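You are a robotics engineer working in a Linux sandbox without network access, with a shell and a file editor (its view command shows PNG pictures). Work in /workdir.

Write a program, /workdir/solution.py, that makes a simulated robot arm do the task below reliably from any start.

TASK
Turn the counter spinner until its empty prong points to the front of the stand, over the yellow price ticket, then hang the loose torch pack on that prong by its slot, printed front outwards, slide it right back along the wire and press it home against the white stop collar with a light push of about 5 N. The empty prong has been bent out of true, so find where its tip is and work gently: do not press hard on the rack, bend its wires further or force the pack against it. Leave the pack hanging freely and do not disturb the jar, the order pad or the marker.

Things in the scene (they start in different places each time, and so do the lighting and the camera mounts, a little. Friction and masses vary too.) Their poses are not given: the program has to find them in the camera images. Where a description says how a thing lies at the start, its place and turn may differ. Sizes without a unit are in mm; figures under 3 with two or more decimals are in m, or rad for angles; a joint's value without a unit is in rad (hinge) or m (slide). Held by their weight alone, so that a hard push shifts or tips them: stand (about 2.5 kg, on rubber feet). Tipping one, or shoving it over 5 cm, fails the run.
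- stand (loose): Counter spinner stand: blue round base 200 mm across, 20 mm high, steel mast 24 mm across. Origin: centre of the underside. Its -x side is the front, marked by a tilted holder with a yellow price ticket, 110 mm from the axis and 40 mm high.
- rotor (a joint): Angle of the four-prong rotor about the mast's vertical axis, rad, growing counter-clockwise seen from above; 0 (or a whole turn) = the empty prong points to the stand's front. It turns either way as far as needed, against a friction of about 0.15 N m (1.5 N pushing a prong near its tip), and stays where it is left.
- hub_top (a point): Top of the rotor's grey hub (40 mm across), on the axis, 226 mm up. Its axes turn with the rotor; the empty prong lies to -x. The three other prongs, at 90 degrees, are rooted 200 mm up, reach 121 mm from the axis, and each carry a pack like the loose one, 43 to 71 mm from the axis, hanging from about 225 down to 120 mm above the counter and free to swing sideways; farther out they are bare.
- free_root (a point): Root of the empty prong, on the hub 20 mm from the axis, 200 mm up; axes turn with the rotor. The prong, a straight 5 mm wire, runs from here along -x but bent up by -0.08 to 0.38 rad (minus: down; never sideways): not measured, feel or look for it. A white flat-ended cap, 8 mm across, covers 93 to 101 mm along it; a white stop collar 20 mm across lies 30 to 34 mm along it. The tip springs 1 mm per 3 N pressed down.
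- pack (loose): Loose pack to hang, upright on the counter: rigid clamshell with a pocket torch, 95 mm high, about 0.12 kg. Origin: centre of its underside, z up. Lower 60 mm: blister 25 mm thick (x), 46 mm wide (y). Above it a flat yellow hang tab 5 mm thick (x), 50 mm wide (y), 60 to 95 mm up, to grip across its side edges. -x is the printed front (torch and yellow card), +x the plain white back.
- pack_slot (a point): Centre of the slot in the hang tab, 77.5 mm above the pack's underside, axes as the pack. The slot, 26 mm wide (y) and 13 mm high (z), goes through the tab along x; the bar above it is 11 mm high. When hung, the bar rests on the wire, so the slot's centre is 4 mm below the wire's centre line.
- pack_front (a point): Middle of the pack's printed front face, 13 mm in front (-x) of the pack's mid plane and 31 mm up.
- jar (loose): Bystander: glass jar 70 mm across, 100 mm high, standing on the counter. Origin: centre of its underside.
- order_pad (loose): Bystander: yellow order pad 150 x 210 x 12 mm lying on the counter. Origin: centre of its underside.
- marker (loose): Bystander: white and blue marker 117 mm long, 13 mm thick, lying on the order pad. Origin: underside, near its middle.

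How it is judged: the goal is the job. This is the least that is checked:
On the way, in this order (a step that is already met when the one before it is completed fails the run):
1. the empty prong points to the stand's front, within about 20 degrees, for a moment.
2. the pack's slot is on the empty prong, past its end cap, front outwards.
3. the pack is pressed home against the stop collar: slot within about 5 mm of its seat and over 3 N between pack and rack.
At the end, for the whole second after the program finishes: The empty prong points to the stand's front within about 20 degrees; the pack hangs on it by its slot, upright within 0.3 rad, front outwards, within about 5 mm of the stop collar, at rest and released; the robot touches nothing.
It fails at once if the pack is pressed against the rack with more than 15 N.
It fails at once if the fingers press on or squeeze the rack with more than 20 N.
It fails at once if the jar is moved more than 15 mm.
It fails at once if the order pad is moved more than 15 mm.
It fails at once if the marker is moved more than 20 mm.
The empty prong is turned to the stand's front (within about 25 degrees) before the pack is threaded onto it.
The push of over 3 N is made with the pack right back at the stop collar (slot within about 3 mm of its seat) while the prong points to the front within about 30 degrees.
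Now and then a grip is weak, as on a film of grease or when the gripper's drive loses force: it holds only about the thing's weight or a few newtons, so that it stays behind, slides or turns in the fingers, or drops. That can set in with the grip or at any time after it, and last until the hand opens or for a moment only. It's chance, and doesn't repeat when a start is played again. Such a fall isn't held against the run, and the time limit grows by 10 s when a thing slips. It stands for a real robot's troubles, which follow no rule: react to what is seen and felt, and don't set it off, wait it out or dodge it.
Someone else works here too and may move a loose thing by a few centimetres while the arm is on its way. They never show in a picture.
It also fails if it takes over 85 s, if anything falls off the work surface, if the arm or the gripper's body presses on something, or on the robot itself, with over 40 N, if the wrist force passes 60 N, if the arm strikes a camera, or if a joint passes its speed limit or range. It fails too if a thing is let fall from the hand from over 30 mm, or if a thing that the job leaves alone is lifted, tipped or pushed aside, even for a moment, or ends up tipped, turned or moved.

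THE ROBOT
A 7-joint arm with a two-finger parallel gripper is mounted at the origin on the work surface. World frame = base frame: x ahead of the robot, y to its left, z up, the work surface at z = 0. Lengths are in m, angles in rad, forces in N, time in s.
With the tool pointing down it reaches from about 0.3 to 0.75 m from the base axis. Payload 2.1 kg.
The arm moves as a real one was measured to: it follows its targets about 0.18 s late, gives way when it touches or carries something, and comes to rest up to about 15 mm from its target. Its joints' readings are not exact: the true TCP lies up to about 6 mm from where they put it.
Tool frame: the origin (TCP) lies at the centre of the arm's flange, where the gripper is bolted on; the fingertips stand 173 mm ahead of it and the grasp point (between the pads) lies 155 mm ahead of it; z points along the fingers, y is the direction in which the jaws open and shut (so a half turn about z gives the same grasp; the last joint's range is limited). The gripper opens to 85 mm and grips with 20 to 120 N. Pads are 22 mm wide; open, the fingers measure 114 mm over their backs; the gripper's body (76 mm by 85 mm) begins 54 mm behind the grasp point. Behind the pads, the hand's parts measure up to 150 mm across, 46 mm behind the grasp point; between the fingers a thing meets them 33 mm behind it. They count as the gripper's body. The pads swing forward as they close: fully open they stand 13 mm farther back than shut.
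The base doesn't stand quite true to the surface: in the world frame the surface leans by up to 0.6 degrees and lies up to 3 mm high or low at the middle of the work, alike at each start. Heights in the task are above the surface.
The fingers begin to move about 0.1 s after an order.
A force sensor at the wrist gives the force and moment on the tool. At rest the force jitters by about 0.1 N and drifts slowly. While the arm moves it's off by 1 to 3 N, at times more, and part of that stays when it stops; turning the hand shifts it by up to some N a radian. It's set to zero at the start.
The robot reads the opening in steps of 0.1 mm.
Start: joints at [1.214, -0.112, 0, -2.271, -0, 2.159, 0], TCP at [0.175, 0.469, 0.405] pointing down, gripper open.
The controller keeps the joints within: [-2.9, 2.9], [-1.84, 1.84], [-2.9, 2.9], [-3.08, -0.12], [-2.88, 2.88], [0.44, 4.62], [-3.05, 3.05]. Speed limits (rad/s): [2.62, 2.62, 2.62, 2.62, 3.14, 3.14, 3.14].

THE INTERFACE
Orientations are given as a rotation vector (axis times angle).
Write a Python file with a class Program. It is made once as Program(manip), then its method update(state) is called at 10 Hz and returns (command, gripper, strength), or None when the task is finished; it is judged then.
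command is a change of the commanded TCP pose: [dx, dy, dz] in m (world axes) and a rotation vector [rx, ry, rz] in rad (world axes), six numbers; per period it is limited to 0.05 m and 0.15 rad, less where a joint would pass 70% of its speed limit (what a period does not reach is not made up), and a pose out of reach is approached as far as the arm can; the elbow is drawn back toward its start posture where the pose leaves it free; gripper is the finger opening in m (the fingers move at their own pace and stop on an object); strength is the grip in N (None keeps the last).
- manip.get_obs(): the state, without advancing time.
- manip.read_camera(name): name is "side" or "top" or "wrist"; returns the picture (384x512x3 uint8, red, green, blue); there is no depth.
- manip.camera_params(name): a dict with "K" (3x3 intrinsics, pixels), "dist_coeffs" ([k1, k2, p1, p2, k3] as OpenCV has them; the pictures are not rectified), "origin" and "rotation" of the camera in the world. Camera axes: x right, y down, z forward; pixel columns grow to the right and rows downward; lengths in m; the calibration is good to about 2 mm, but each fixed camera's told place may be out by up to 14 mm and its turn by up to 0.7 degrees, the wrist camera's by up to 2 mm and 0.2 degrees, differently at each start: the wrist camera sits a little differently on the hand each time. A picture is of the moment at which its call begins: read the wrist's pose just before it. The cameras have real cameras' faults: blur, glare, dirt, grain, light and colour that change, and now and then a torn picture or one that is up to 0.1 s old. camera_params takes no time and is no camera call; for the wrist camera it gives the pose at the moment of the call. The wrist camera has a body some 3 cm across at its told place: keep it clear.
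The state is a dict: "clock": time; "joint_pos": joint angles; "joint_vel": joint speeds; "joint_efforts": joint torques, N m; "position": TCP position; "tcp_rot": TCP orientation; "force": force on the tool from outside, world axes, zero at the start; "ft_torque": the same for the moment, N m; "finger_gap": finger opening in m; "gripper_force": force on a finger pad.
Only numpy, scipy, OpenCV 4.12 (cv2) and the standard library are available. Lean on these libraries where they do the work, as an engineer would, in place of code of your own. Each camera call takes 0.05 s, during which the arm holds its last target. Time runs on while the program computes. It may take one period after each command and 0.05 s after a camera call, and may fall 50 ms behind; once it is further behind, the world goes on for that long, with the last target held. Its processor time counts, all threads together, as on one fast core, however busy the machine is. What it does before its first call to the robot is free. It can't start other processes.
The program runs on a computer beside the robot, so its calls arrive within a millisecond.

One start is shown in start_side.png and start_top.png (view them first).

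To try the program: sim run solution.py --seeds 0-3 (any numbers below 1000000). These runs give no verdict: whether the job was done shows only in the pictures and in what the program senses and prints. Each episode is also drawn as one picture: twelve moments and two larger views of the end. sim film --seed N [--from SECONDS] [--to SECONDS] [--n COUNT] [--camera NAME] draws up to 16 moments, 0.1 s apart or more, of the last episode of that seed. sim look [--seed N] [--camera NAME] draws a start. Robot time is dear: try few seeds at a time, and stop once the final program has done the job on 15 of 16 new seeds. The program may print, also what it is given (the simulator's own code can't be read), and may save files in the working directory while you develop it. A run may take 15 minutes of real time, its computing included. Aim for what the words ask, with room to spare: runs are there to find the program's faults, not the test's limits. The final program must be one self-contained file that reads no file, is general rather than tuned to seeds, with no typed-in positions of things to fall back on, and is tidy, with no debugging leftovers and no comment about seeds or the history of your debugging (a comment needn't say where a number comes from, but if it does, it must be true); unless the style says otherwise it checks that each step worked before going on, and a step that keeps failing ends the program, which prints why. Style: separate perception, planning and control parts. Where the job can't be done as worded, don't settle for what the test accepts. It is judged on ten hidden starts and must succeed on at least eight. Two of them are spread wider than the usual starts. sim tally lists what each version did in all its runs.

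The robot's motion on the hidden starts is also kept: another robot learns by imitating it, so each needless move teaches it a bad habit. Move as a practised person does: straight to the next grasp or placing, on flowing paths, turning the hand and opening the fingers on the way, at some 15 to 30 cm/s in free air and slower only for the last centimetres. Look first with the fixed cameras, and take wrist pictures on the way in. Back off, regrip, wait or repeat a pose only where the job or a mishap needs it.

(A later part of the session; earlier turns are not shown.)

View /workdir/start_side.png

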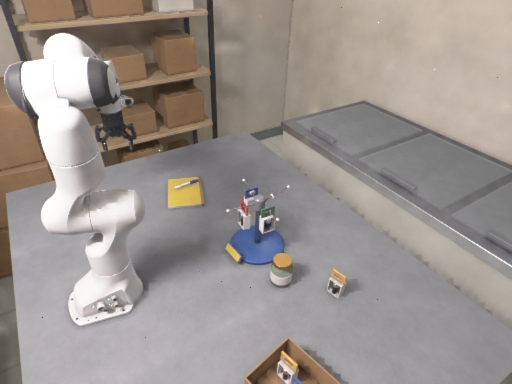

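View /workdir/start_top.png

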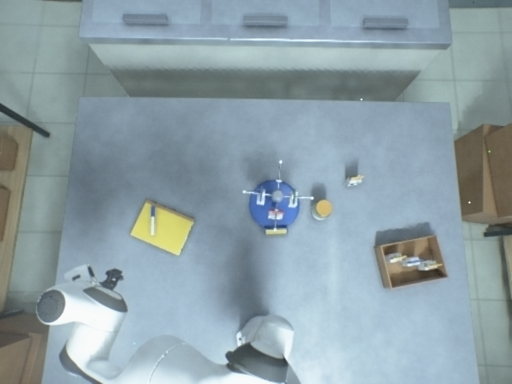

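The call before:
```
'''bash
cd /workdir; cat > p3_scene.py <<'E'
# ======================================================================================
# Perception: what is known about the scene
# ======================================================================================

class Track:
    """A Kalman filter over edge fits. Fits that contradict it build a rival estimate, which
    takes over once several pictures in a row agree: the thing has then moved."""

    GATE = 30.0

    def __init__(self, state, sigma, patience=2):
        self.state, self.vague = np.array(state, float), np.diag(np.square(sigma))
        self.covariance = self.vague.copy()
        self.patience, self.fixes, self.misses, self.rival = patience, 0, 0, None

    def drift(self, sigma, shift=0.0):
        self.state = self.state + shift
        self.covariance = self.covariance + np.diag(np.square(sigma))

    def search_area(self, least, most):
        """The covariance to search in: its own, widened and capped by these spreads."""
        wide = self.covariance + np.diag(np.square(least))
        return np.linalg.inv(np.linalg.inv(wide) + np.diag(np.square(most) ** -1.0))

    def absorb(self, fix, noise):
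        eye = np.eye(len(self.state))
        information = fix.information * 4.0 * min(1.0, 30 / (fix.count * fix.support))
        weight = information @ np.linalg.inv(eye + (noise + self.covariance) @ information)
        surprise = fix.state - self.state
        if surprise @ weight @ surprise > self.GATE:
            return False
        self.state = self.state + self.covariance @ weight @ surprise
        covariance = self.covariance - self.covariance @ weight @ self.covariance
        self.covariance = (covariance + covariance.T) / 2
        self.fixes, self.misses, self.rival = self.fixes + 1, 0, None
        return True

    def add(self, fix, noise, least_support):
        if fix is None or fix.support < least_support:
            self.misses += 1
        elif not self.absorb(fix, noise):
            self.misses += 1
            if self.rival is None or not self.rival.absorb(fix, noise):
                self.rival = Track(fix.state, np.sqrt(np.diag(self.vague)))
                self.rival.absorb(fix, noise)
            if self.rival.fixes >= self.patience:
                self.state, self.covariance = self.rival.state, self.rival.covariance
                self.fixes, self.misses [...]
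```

```text
seed 3: ran (20.91 s, 0.16 s of it while the program computed)
  peaks (forces smoothed over 0.04 s; joint_speed as a share of its limit): {'wrist_N': 5.73, 'joint_speed': 0.31}; upsets: ['stand was moved 25 mm at 2.5 s']
    turned 0.07159958001765132 0.0449065850398866
    REC c7e07a t=19.5
1 run
0.23 turn_rotor [180 462 254] 1.21 e [1.4 -1.9 0.2] F [0.0 -0.1 -0.0] g85.3 tip [560.5 -80.1 215.1] [1.222 0.150] (0, 0) pk [615.8 -176.6 77.5] [0.00 0.00 0.00] (0, 0) -0.3  c111
0.53 turn_rotor [212 419 258] 1.19 e [2.6 -7.2 2.6] F [-1.1 0.2 -0.1] g59.0 tip [560.5 -80.1 215.1] [1.222 0.150] (0, 0) pk [615.8 -176.6 77.5] [0.00 0.00 0.00] (0, 0) -0.3  c10
0.83 turn_rotor [261 352 264] 1.17 e [1.2 -16.4 4.5] F [-1.1 3.6 -2.1] g12.3 tip [560.5 -80.1 215.1] [1.222 0.150] (0, 0) pk [615.8 -176.6 77.5] [0.00 0.00 0.00] (0, 0) -0.3  c11
1.13 turn_rotor [311 285 271] 1.14 e [-2.1 -13.7 2.0] F [-0.6 1.4 -1.1] g0.0 tip [560.5 -80.1 215.1] [1.222 0.150] (0, 0) pk [615.8 -176.6 77.5] [0.00 0.00 0.00] (0, 0) -0.3  c11
1.43 turn_rotor [361 218 277] 1.11 e [0.0 -10.8 1.8] F [0.2 1.2 0.9] g0.0 tip [560.5 -80.1 215.1] [1.222 0.150] (0, 0) pk [615.8 -176.6 77.5] [0.00 0.00 0.00] (0, 0) -0.3  c10
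1.73 turn_rotor [411 151 283] 1.09 e [4.1 -9.1 4.0] F [1.3 -0.5 0.7] g0.0 tip [560.5 -80.1 215.1] [1.222 0.150] (0, 0) pk [615.8 -176.6 77.5] [0.00 0.00 0.00] (0, 0) -0.3  c11
2.03 turn_rotor [458 88 289] 1.06 e [9.9 -10.1 0.3] F [-2.6 1.0 0.5] g0.0 tip [560.5 -80.1 215.1] [1.222 0.150] (0, 0) pk [615.8 -176.6 77.5] [0.00 0.00 0.00] (0, 0) -0.3  c21
2.33 turn_rotor [496 50 291] 1.04 e [6.5 -4.7 1.7] F [0.8 0.8 -0.6] g0.0 tip [568.7 -69.4 221.7] [1.230 0.154] (1, 0) pk [615.8 -176.6 77.5] [0.00 0.00 0.00] (0, 0) -0.3  c22
2.63 turn_rotor [513 33 267] 1.04 e [8.6 -2.9 -1.9] F [1.0 0.1 -0.8] g0.0 tip [568.8 -69.6 219.2] [1.232 0.124] (2, 1) pk [615.8 -176.6 77.5] [0.00 0.00 0.00] (0, 0) -0.3  c29
2.88 turn_rotor [504 53 234] 1.04 e [1.6 0.0 -5.9] F [0.0 -2.0 -0.5] g0.0 tip [558.2 -47.8 215.6] [1.234 0.106] (2, 0) pk [615.8 -176.6 77.5] [0.00 0.00 0.00] (0, 0) -0.3  c3
3.08 turn_rotor [503 61 222] 1.04 e [-5.4 2.1 -4.3] F [-2.0 -0.1 -1.4] g0.0 tip [558.2 -47.8 215.6] [1.234 0.106] (2, 0) pk [615.8 -176.6 77.5] [0.00 0.00 0.00] (0, 0) -0.3  c2
3.28 turn_rotor [503 79 222] 1.04 e [-1.8 -4.1 2.8] F [0.7 0.0 -1.5] g0.0 tip [558.2 -47.8 215.6] [1.234 0.106] (2, 0) pk [615.8 -176.6 77.5] [0.00 0.00 0.00] (0, 0) -0.3  c3
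3.48 turn_rotor [510 104 222] 1.04 e [0.5 0.6 3.5] F [0.0 -0.5 -0.2] g0.0 tip [558.2 -47.8 215.6] [1.234 0.106] (2, 0) pk [615.8 -176.6 77.5] [0.00 0.00 0.00] (0, 0) -0.3  c3
3.68 turn_rotor [524 126 222] 1.04 e [2.0 4.4 1.3] F [1.1 -2.9 -0.8] g-0.0 tip [558.2 -47.8 215.6] [1.234 0.106] (2, 0) pk [615.8 -176.6 77.5] [0.00 0.00 0.00] (0, 0) -0.3  c3
3.88 turn_rotor [543 144 222] 1.04 e [3.6 8.0 1.2] F [0.1 -3.1 -0.7] g0.0 tip [558.2 -47.8 215.6] [1.234 0.106] (2, 0) pk [615.8 -176.6 77.5] [0.00 0.00 0.00] (0, 0) -0.3  c2
4.08 turn_rotor [564 155 222] 1.04 e [6.0 9.3 1.0] F [-0.9 -3.4 0.1] g0.0 tip [558.2 -47.8 215.6] [1.234 0.106] (2, 0) pk [615.8 -176.6 77.5] [0.00 0.00 0.00] (0, 0) -0.3  c3
4.28 turn_rotor [575 159 222] 1.04 e [9.1 9.3 0.9] F [-0.8 -3.4 0.4] g0.0 tip [558.2 -47.8 215.6] [1.234 0.106] (2, 0) pk [615.8 -176.6 77.5] [0.00 0.00 0.00] (0, 0) -0.3  c3
4.48 turn_rotor/p [575 159 222] 1.04 e [7.0 7.3 1.4] F [-1.4 -2.0 1.2] g-0.0 tip [558.2 -47.8 215.6] [1.234 0.106] (2, 0) pk [615.8 -176.6 77.5] [0.00 0.00 0.00] (0, 0) -0.3  c2
4.73 turn_rotor/f [571 158 228] 1.04 e [1.6 3.5 2.1] F [-1.7 -1.8 0.1] g-0.0 tip [476.1 58.0 214.3] [0.080 0.092] (3, 0) pk [615.8 -176.6 77.5] [0.00 0.00 0.00] (0, 0) -0.3  c21
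5.03 turn_rotor/f [564 156 267] 1.04 e [-3.9 -1.1 9.0] F [0.7 0.0 -2.2] g0.0 tip [475.9 58.9 214.1] [0.072 0.089] (5, 0) pk [615.8 -176.6 77.5] [0.00 0.00 0.00] (0, 0) -0.3  c19
5.33 pick/follow [568 134 284] 0.99 e [-2.8 -2.6 10.7] F [0.4 0.3 -0.4] g0.0 tip [476.0 58.9 213.9] [0.070 0.088] (7, 0) pk [615.8 -176.6 77.5] [0.00 0.00 0.00] (0, 0) -0.3  c22
5.63 pick/follow [579 60 281] 0.81 e [-0.1 -13.9 -4.5] F [-0.3 1.8 0.8] g28.3 tip [476.3 58.4 214.8] [0.067 0.088] (9, 0) pk [615.8 -176.6 77.5] [0.00 0.00 0.00] (0, 0) -0.3  c33
5.93 pick/follow [591 -20 278] 0.61 e [1.9 -11.9 -2.3] F [0.1 2.5 0.5] g72.2 tip [477.2 58.1 215.6] [0.069 0.089] (11, 0) pk [615.8 -176.6 77.5] [0.00 0.00 0.00] (0, 0) -0.3  c21
6.23 pick/follow [604 -97 272] 0.42 e [4.3 -13.1 -2.2] F [-2.1 1.0 -0.2] g74.0 tip [478.2 58.2 213.8] [0.073 0.095] (13, 0) pk [617.7 -180.9 79.4] [-0.00 -0.00 0.02] (2, 0) -0.9  c36
6.53 pick/follow [612 -143 233] 0.17 e [2.8 -9.6 -4.5] F [-1.4 0.1 0.4] g74.0 tip [479.0 58.7 212.0] [0.079 0.102] (15, 0) pk [617.9 -180.6 79.3] [-0.00 -0.00 0.03] (4, 0) -1.4  c31
6.83 pick/follow [617 -174 181] -0.07 e [3.3 -6.5 -10.1] F [-0.7 0.6 -0.4] g74.0 tip [479.0 58.7 212.0] [0.079 0.102] (15, 0) pk [617.7 -179.7 79.8] [-0.01 -0.00 0.03] (6, 0) -2.0  c29
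7.13 pick/follow [618 -179 133] -0.11 e [2.4 -3.9 -7.2] F [1.5 -0.1 -2.4] g74.0 tip [479.0 58.7 212.0] [0.079 0.102] (15, 0) pk [617.6 -178.9 80.4] [-0.01 -0.00 0.03] (8, 0) -2.6  c28
7.43 pick/follow [617 -178 107] -0.11 e [-0.3 0.5 -3.4] F [0.5 -0.2 -1.3] g74.0 tip [479.0 58.7 212.0] [0.079 0.102] (15, 0) pk [617.3 -177.9 81.3] [-0.01 -0.00 0.03] (10, 0) -3.3  c24
7.73 pick/follow [617 -178 84] -0.11 e [-1.4 -1.6 -1.4] F [0.2 -0.8 0.2] g74.0 tip [479.0 58.7 212.0] [0.079 0.102] (15, 0) pk [617.1 -177.4 81.8] [-0.01 -0.00 0.03] (12, 0) -4.0  c25
8.03 pick/pause [617 -177 82] -0.11 e [-1.0 -1.4 -0.9] F [-0.3 -0.8 -0.4] g74.0 tip [479.0 58.7 212.0] [0.079 0.102] (15, 0) pk [616.9 -177.1 82.1] [-0.01 -0.00 0.03] (14, 0) -4.9  c22
8.23 pick/pause [617 -177 82] -0.11 e [-0.7 -1.1 2.4] F [0.2 -0.4 -0.2] g74.0 tip [479.0 58.7 212.0] [0.079 0.102] (15, 0) pk [616.9 -177.1 82.1] [-0.01 -0.00 0.03] (14, 0) -4.9  c2
8.43 pick/pause [617 -177 82] -0.11 e [-1.0 -1.0 1.2] F [-0.1 -0.5 -0.6] g49.1 tip [479.0 58.7 212.0] [0.079 0.102] (15, 0) pk [616.9 -177.1 82.1] [-0.01 -0.00 0.03] (14, 0) -4.9  c2
8.68 carry/follow [617 -177 89] -0.11 e [-0.7 -1.2 1.2] F [-0.0 0.0 -1.5] g49.1 tip [479.0 58.7 212.0] [0.079 0.102] (15, 0) pk [-0.6 0.1 150.4] [0.00 -0.00 0.00] (1, 0) 1.5 slot[31.0 -242.6 -121.3] c23
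8.98 carry/follow [617 -177 136] -0.11 e [0.5 1.4 10.7] F [1.5 -1.1 -3.0] g49.1 tip [479.0 58.7 212.0] [0.079 0.102] (15, 0) pk [-0.7 0.1 150.3] [0.00 -0.00 0.00] (3, 0) 2.4 slot[29.0 -245.2 -115.6] c25
9.28 carry/follow [614 -175 189] -0.07 e [-0.8 0.2 15.2] F [-0.5 -0.2 -1.9] g49.1 tip [479.0 58.7 212.0] [0.079 0.102] (15, 0) pk [-0.7 0.1 150.2] [0.00 -0.00 0.00] (5, 0) 3.3 slot[25.8 -244.8 -70.4] c23
9.58 carry/follow [594 -163 211] 0.19 e [-3.6 1.6 7.7] F [-0.3 -1.3 0.1] g49.1 tip [479.0 58.7 212.0] [0.079 0.102] (15, 0) pk [-0.8 0.1 150.1] [-0.00 0.00 0.00] (7, 0) 4.2 slot[15.9 -242.4 -14.9] c29
9.88 carry/follow [573 -149 216] 0.46 e [-9.1 4.5 -0.1] F [1.1 -1.2 -0.4] g49.1 tip [479.0 58.7 212.0] [0.079 0.102] (15, 0) pk [-0.8 0.0 150.1] [-0.00 0.00 0.00] (9, 0) 5.0 slot[-0.3 -231.9 7.8] c27
10.18 carry/follow [552 -136 221] 0.73 e [-8.6 3.5 3.7] F [-0.0 -0.3 -2.2] g49.1 tip [479.0 58.7 212.0] [0.079 0.102] (15, 0) pk [-0.8 0.0 150.0] [-0.00 0.00 0.00] (11, 0) 5.9 slot[-20.5 -216.1 7.4] c28
10.48 carry/follow [531 -123 226] 1.00 e [-8.7 3.2 3.4] F [-0.9 -0.4 -1.9] g49.1 tip [479.0 58.7 212.0] [0.079 0.102] (15, 0) pk [-0.7 -0.0 150.0] [-0.00 0.01 0.00] (13, 0) 6.8 slot[-40.5 -201.1 11.1] c22
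10.78 carry/follow [512 -109 230] 1.27 e [-8.3 2.7 3.1] F [-0.9 0.3 -2.2] g49.1 tip [479.0 58.7 212.0] [0.079 0.102] (15, 0) pk [-0.7 -0.0 150.0] [-0.00 0.01 0.00] (15, 0) 7.7 slot[-60.7 -185.9 14.6] c22
11.08 carry/follow [496 -95 231] 1.54 e [-7.3 1.6 2.7] F [0.1 0.7 -2.7] g49.1 tip [479.0 58.7 212.0] [0.079 0.102] (15, 0) pk [-0.6 -0.0 149.9] [-0.00 0.01 0.00] (17, 0) 8.6 slot[-79.1 -169.6 16.9] c24
11.38 carry/follow [482 -80 231] 1.81 e [-5.8 2.4 2.5] F [0.3 -0.1 -0.8] g49.1 tip [479.0 58.7 212.0] [0.079 0.102] (15, 0) pk [-0.7 0.0 149.8] [-0.00 0.01 0.00] (19, 0) 9.5 slot[-94.9 -154.8 17.1] c22
11.68 carry/follow [468 -65 231] 2.08 e [-4.6 1.7 2.0] F [0.2 -0.3 -1.6] g49.1 tip [479.0 58.7 212.0] [0.079 0.102] (15, 0) pk [-0.8 0.0 149.7] [-0.00 0.01 0.00] (21, 0) 10.4 slot[-108.7 -138.3 16.5] c25
11.98 carry/follow [454 -50 231] 2.35 e [-3.5 0.9 1.3] F [0.5 0.6 -2.4] g49.1 tip [479.0 58.7 212.0] [0.079 0.102] (15, 0) pk [-0.8 -0.0 149.7] [-0.00 0.01 0.00] (23, 0) 11.3 slot[-122.4 -121.7 16.1] c29
12.28 carry/follow [442 -31 230] 2.62 e [-2.2 0.9 0.6] F [-0.9 -0.2 -0.1] g49.1 tip [479.0 58.7 212.0] [0.079 0.102] (15, 0) pk [-0.8 -0.1 149.7] [-0.00 0.01 0.00] (25, 0) 12.2 slot[-136.2 -105.4 15.6] c31
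12.58 carry/follow [435 7 224] 2.87 e [-1.1 2.1 -0.2] F [-0.2 -0.8 -2.3] g49.1 tip [479.0 58.7 212.0] [0.079 0.102] (15, 0) pk [-0.6 -0.2 149.8] [0.00 0.01 -0.00] (27, 0) 13.1 slot[-146.7 -82.6 13.5] c27
12.88 carry/follow [436 43 219] 3.03 e [2.3 6.2 -1.6] F [0.5 -0.9 -2.0] g49.1 tip [478.5 58.6 214.7] [0.061 0.103] (17, 0) pk [-0.7 -0.1 149.7] [0.00 0.01 0.00] (29, 0) 14.0 slot[-149.7 -46.5 5.6] c29
13.18 carry/follow [442 54 217] 3.08 e [5.0 0.2 0.1] F [-0.3 0.3 -1.9] g49.1 tip [478.4 58.2 215.5] [0.061 0.103] (19, 0) pk [-0.8 -0.0 149.7] [-0.00 0.01 -0.00] (31, 0) 14.8 slot[-147.2 -10.1 0.1] c32
13.48 carry/follow [455 57 216] 3.09 e [4.9 -1.6 0.3] F [0.1 -0.0 -1.3] g49.1 tip [478.4 58.2 215.5] [0.062 0.103] (21, 0) pk [-0.8 0.1 149.7] [-0.00 0.01 -0.00] (33, 0) 15.7 slot[-139.1 0.9 -0.6] c28
13.78 carry/follow [463 57 215] 3.09 e [4.7 -1.0 -0.2] F [-0.8 -1.0 -0.5] g49.1 tip [478.3 58.3 215.4] [0.062 0.103] (23, 0) pk [-0.9 0.1 149.7] [-0.00 0.01 -0.00] (35, 0) 16.6 slot[-125.7 1.2 -0.1] c27
14.08 thread [469 58 214] 3.09 e [1.4 -1.9 0.9] F [-1.1 0.3 -1.5] g49.1 tip [478.3 58.4 215.5] [0.063 0.103] (25, 0) pk [-0.9 0.1 149.6] [-0.01 0.01 -0.01] (37, 0) 17.5 slot[-114.9 1.9 -1.0] c28
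14.38 thread [475 58 213] 3.09 e [0.7 -1.3 0.4] F [-0.2 -0.1 -1.3] g49.1 tip [478.3 58.4 215.4] [0.063 0.103] (27, 0) pk [-0.9 0.1 149.6] [-0.01 0.01 -0.01] (39, 0) 18.4 slot[-108.4 1.3 -0.5] c34
14.68 thread [481 59 213] 3.09 e [0.3 -0.9 0.0] F [-0.7 -0.1 -1.6] g49.1 tip [478.1 58.5 215.3] [0.063 0.103] (29, 0) pk [-0.8 0.1 149.7] [-0.01 0.01 -0.01] (41, 0) 19.3 slot[-102.0 0.9 0.1] c28
14.98 thread [487 59 212] 3.09 e [-0.0 -0.8 0.0] F [-0.5 -0.2 -1.5] g49.1 tip [478.1 58.6 215.2] [0.063 0.103] (31, 0) pk [-0.8 0.2 149.7] [-0.01 0.01 -0.01] (43, 0) 20.1 slot[-95.7 0.8 0.1] c27
15.28 thread [493 59 211] 3.09 e [0.0 -0.5 0.1] F [-0.6 -0.4 -1.5] g49.1 tip [478.2 58.6 215.4] [0.063 0.104] (33, 0) pk [-0.8 0.1 149.7] [-0.01 0.01 -0.01] (45, 0) 21.0 slot[-89.8 0.4 -0.4] c27
15.58 thread [499 60 211] 3.09 e [0.8 -0.3 -0.1] F [-0.5 0.3 -1.8] g49.1 tip [478.2 58.6 215.6] [0.063 0.104] (35, 0) pk [-0.9 0.1 149.7] [-0.01 0.01 -0.01] (47, 0) 21.9 slot[-84.6 0.3 -0.0] c29
15.88 thread [512 61 208] 3.09 e [1.4 0.3 -0.8] F [-0.5 -0.4 -1.7] g49.1 tip [478.2 58.7 215.5] [0.063 0.104] (37, 0) pk [-0.9 0.1 149.7] [-0.01 0.01 -0.01] (49, 0) 22.8 slot[-77.8 -0.3 0.2] c28
16.18 thread [525 62 205] 3.09 e [2.2 0.9 -1.1] F [-0.0 -1.0 -1.5] g49.1 tip [478.1 58.9 215.2] [0.063 0.105] (39, 0) pk [-0.9 0.1 149.7] [-0.01 0.02 -0.01] (51, 0) 23.7 slot[-65.0 -0.9 -0.7] c28
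16.48 thread [538 63 202] 3.09 e [1.4 0.7 -0.2] F [-0.4 -0.3 -1.9] g49.1 tip [477.9 59.3 214.9] [0.061 0.105] (41, 0) pk [-1.0 0.0 149.6] [-0.01 0.01 -0.01] (53, 0) 24.5 slot[-50.6 -0.9 -2.8] c27
16.68 press [542 63 202] 3.09 e [1.7 0.4 0.1] F [-0.2 -0.5 -1.6] g49.1 tip [477.9 59.3 214.9] [0.061 0.105] (41, 0) pk [-1.0 0.0 149.6] [-0.01 0.01 -0.01] (53, 0) 24.5 slot[-42.0 -0.4 -3.8] c2
16.88 press [544 63 202] 3.09 e [0.8 0.1 0.7] F [-4.9 0.4 0.6] g49.1 tip [477.9 59.3 214.9] [0.061 0.105] (41, 0) pk [-1.0 0.0 149.6] [-0.01 0.01 -0.01] (53, 0) 24.5 slot[-36.8 -0.0 -4.3] c2
17.08 press [544 63 202] 3.09 e [3.4 0.3 0.3] F [-4.4 0.8 0.1] g49.1 tip [477.9 59.3 214.9] [0.061 0.105] (41, 0) pk [-1.0 0.0 149.6] [-0.01 0.01 -0.01] (53, 0) 24.5 slot[-36.8 -0.1 -4.2] c2
17.28 press [544 63 202] 3.09 e [3.8 0.3 0.3] F [-5.9 0.4 0.7] g49.1 tip [477.9 59.3 214.9] [0.061 0.105] (41, 0) pk [-1.0 0.0 149.6] [-0.01 0.01 -0.01] (53, 0) 24.5 slot[-36.7 -0.1 -4.2] c2
17.48 press [540 63 201] 3.09 e [4.0 0.3 0.3] F [-6.0 0.3 1.1] g49.1 tip [477.9 59.3 214.9] [0.061 0.105] (41, 0) pk [-1.0 0.0 149.6] [-0.01 0.01 -0.01] (53, 0) 24.5 slot[-36.7 -0.1 -4.2] c2
17.68 press [540 63 201] 3.09 e [2.1 0.2 -0.1] F [-1.3 0.1 -0.8] g49.1 tip [477.9 59.3 214.9] [0.061 0.105] (41, 0) pk [-1.0 0.0 149.6] [-0.01 0.01 -0.01] (53, 0) 24.5 slot[-37.2 -0.1 -4.0] c2
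17.88 release/paus [540 63 201] 3.09 e [0.3 0.1 -0.0] F [-3.5 0.0 0.9] g49.1 tip [477.9 59.3 214.9] [0.061 0.105] (41, 0) pk [-1.0 0.0 149.6] [-0.01 0.01 -0.01] (53, 0) 24.5 slot[-36.9 -0.1 -4.2] c2
18.08 release/paus [540 63 201] 3.09 e [0.2 0.1 -0.0] F [-0.0 -0.1 -0.2] g66.0 tip [477.9 59.3 214.9] [0.061 0.105] (41, 0) pk [-1.0 0.0 149.6] [-0.01 0.01 -0.01] (53, 0) 24.5 slot[-36.9 -0.1 -4.2] c2
18.38 release/foll [540 63 234] 3.09 e [-0.6 -0.0 3.2] F [-0.3 -0.4 -0.7] g66.0 tip [477.9 59.3 214.9] [0.061 0.105] (41, 0) pk [-1.0 0.0 149.6] [-0.01 0.01 -0.01] (53, 0) 24.5 slot[-36.2 -0.1 -3.2] c10
18.68 release/foll [540 63 272] 3.09 e [-5.4 0.1 11.3] F [-0.5 0.4 -1.8] g66.0 tip [477.9 59.3 214.9] [0.061 0.105] (41, 0) pk [-1.0 0.0 149.6] [-0.01 0.01 -0.01] (53, 0) 24.5 slot[-34.7 -1.1 27.3] c9
18.98 release/paus [540 63 276] 3.09 e [-4.3 1.0 -1.1] F [-0.2 0.3 1.3] g66.0 tip [477.9 59.3 214.9] [0.061 0.105] (41, 0) pk [-1.0 0.0 149.6] [-0.01 0.01 -0.01] (53, 0) 24.5 slot[-40.4 -2.7 69.3] c8
19.28 release/paus [540 63 276] 3.09 e [-2.4 1.3 -3.4] F [-0.3 -0.3 -0.1] g66.0 tip [477.9 59.3 214.9] [0.061 0.105] (41, 0) pk [-1.0 0.0 149.6] [-0.01 0.01 -0.01] (53, 0) 24.5 slot[-42.9 -3.0 74.0] c10
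19.53  [540 63 276] 3.09 e [-1.9 1.4 -2.8] F [-0.1 -0.4 -0.1] g66.0 tip [477.9 59.3 214.9] [0.061 0.105] (41, 0) pk [-1.0 0.0 149.6] [-0.01 0.01 -0.01] (53, 0) 24.5 slot[-43.6 -3.1 72.9] c1
```

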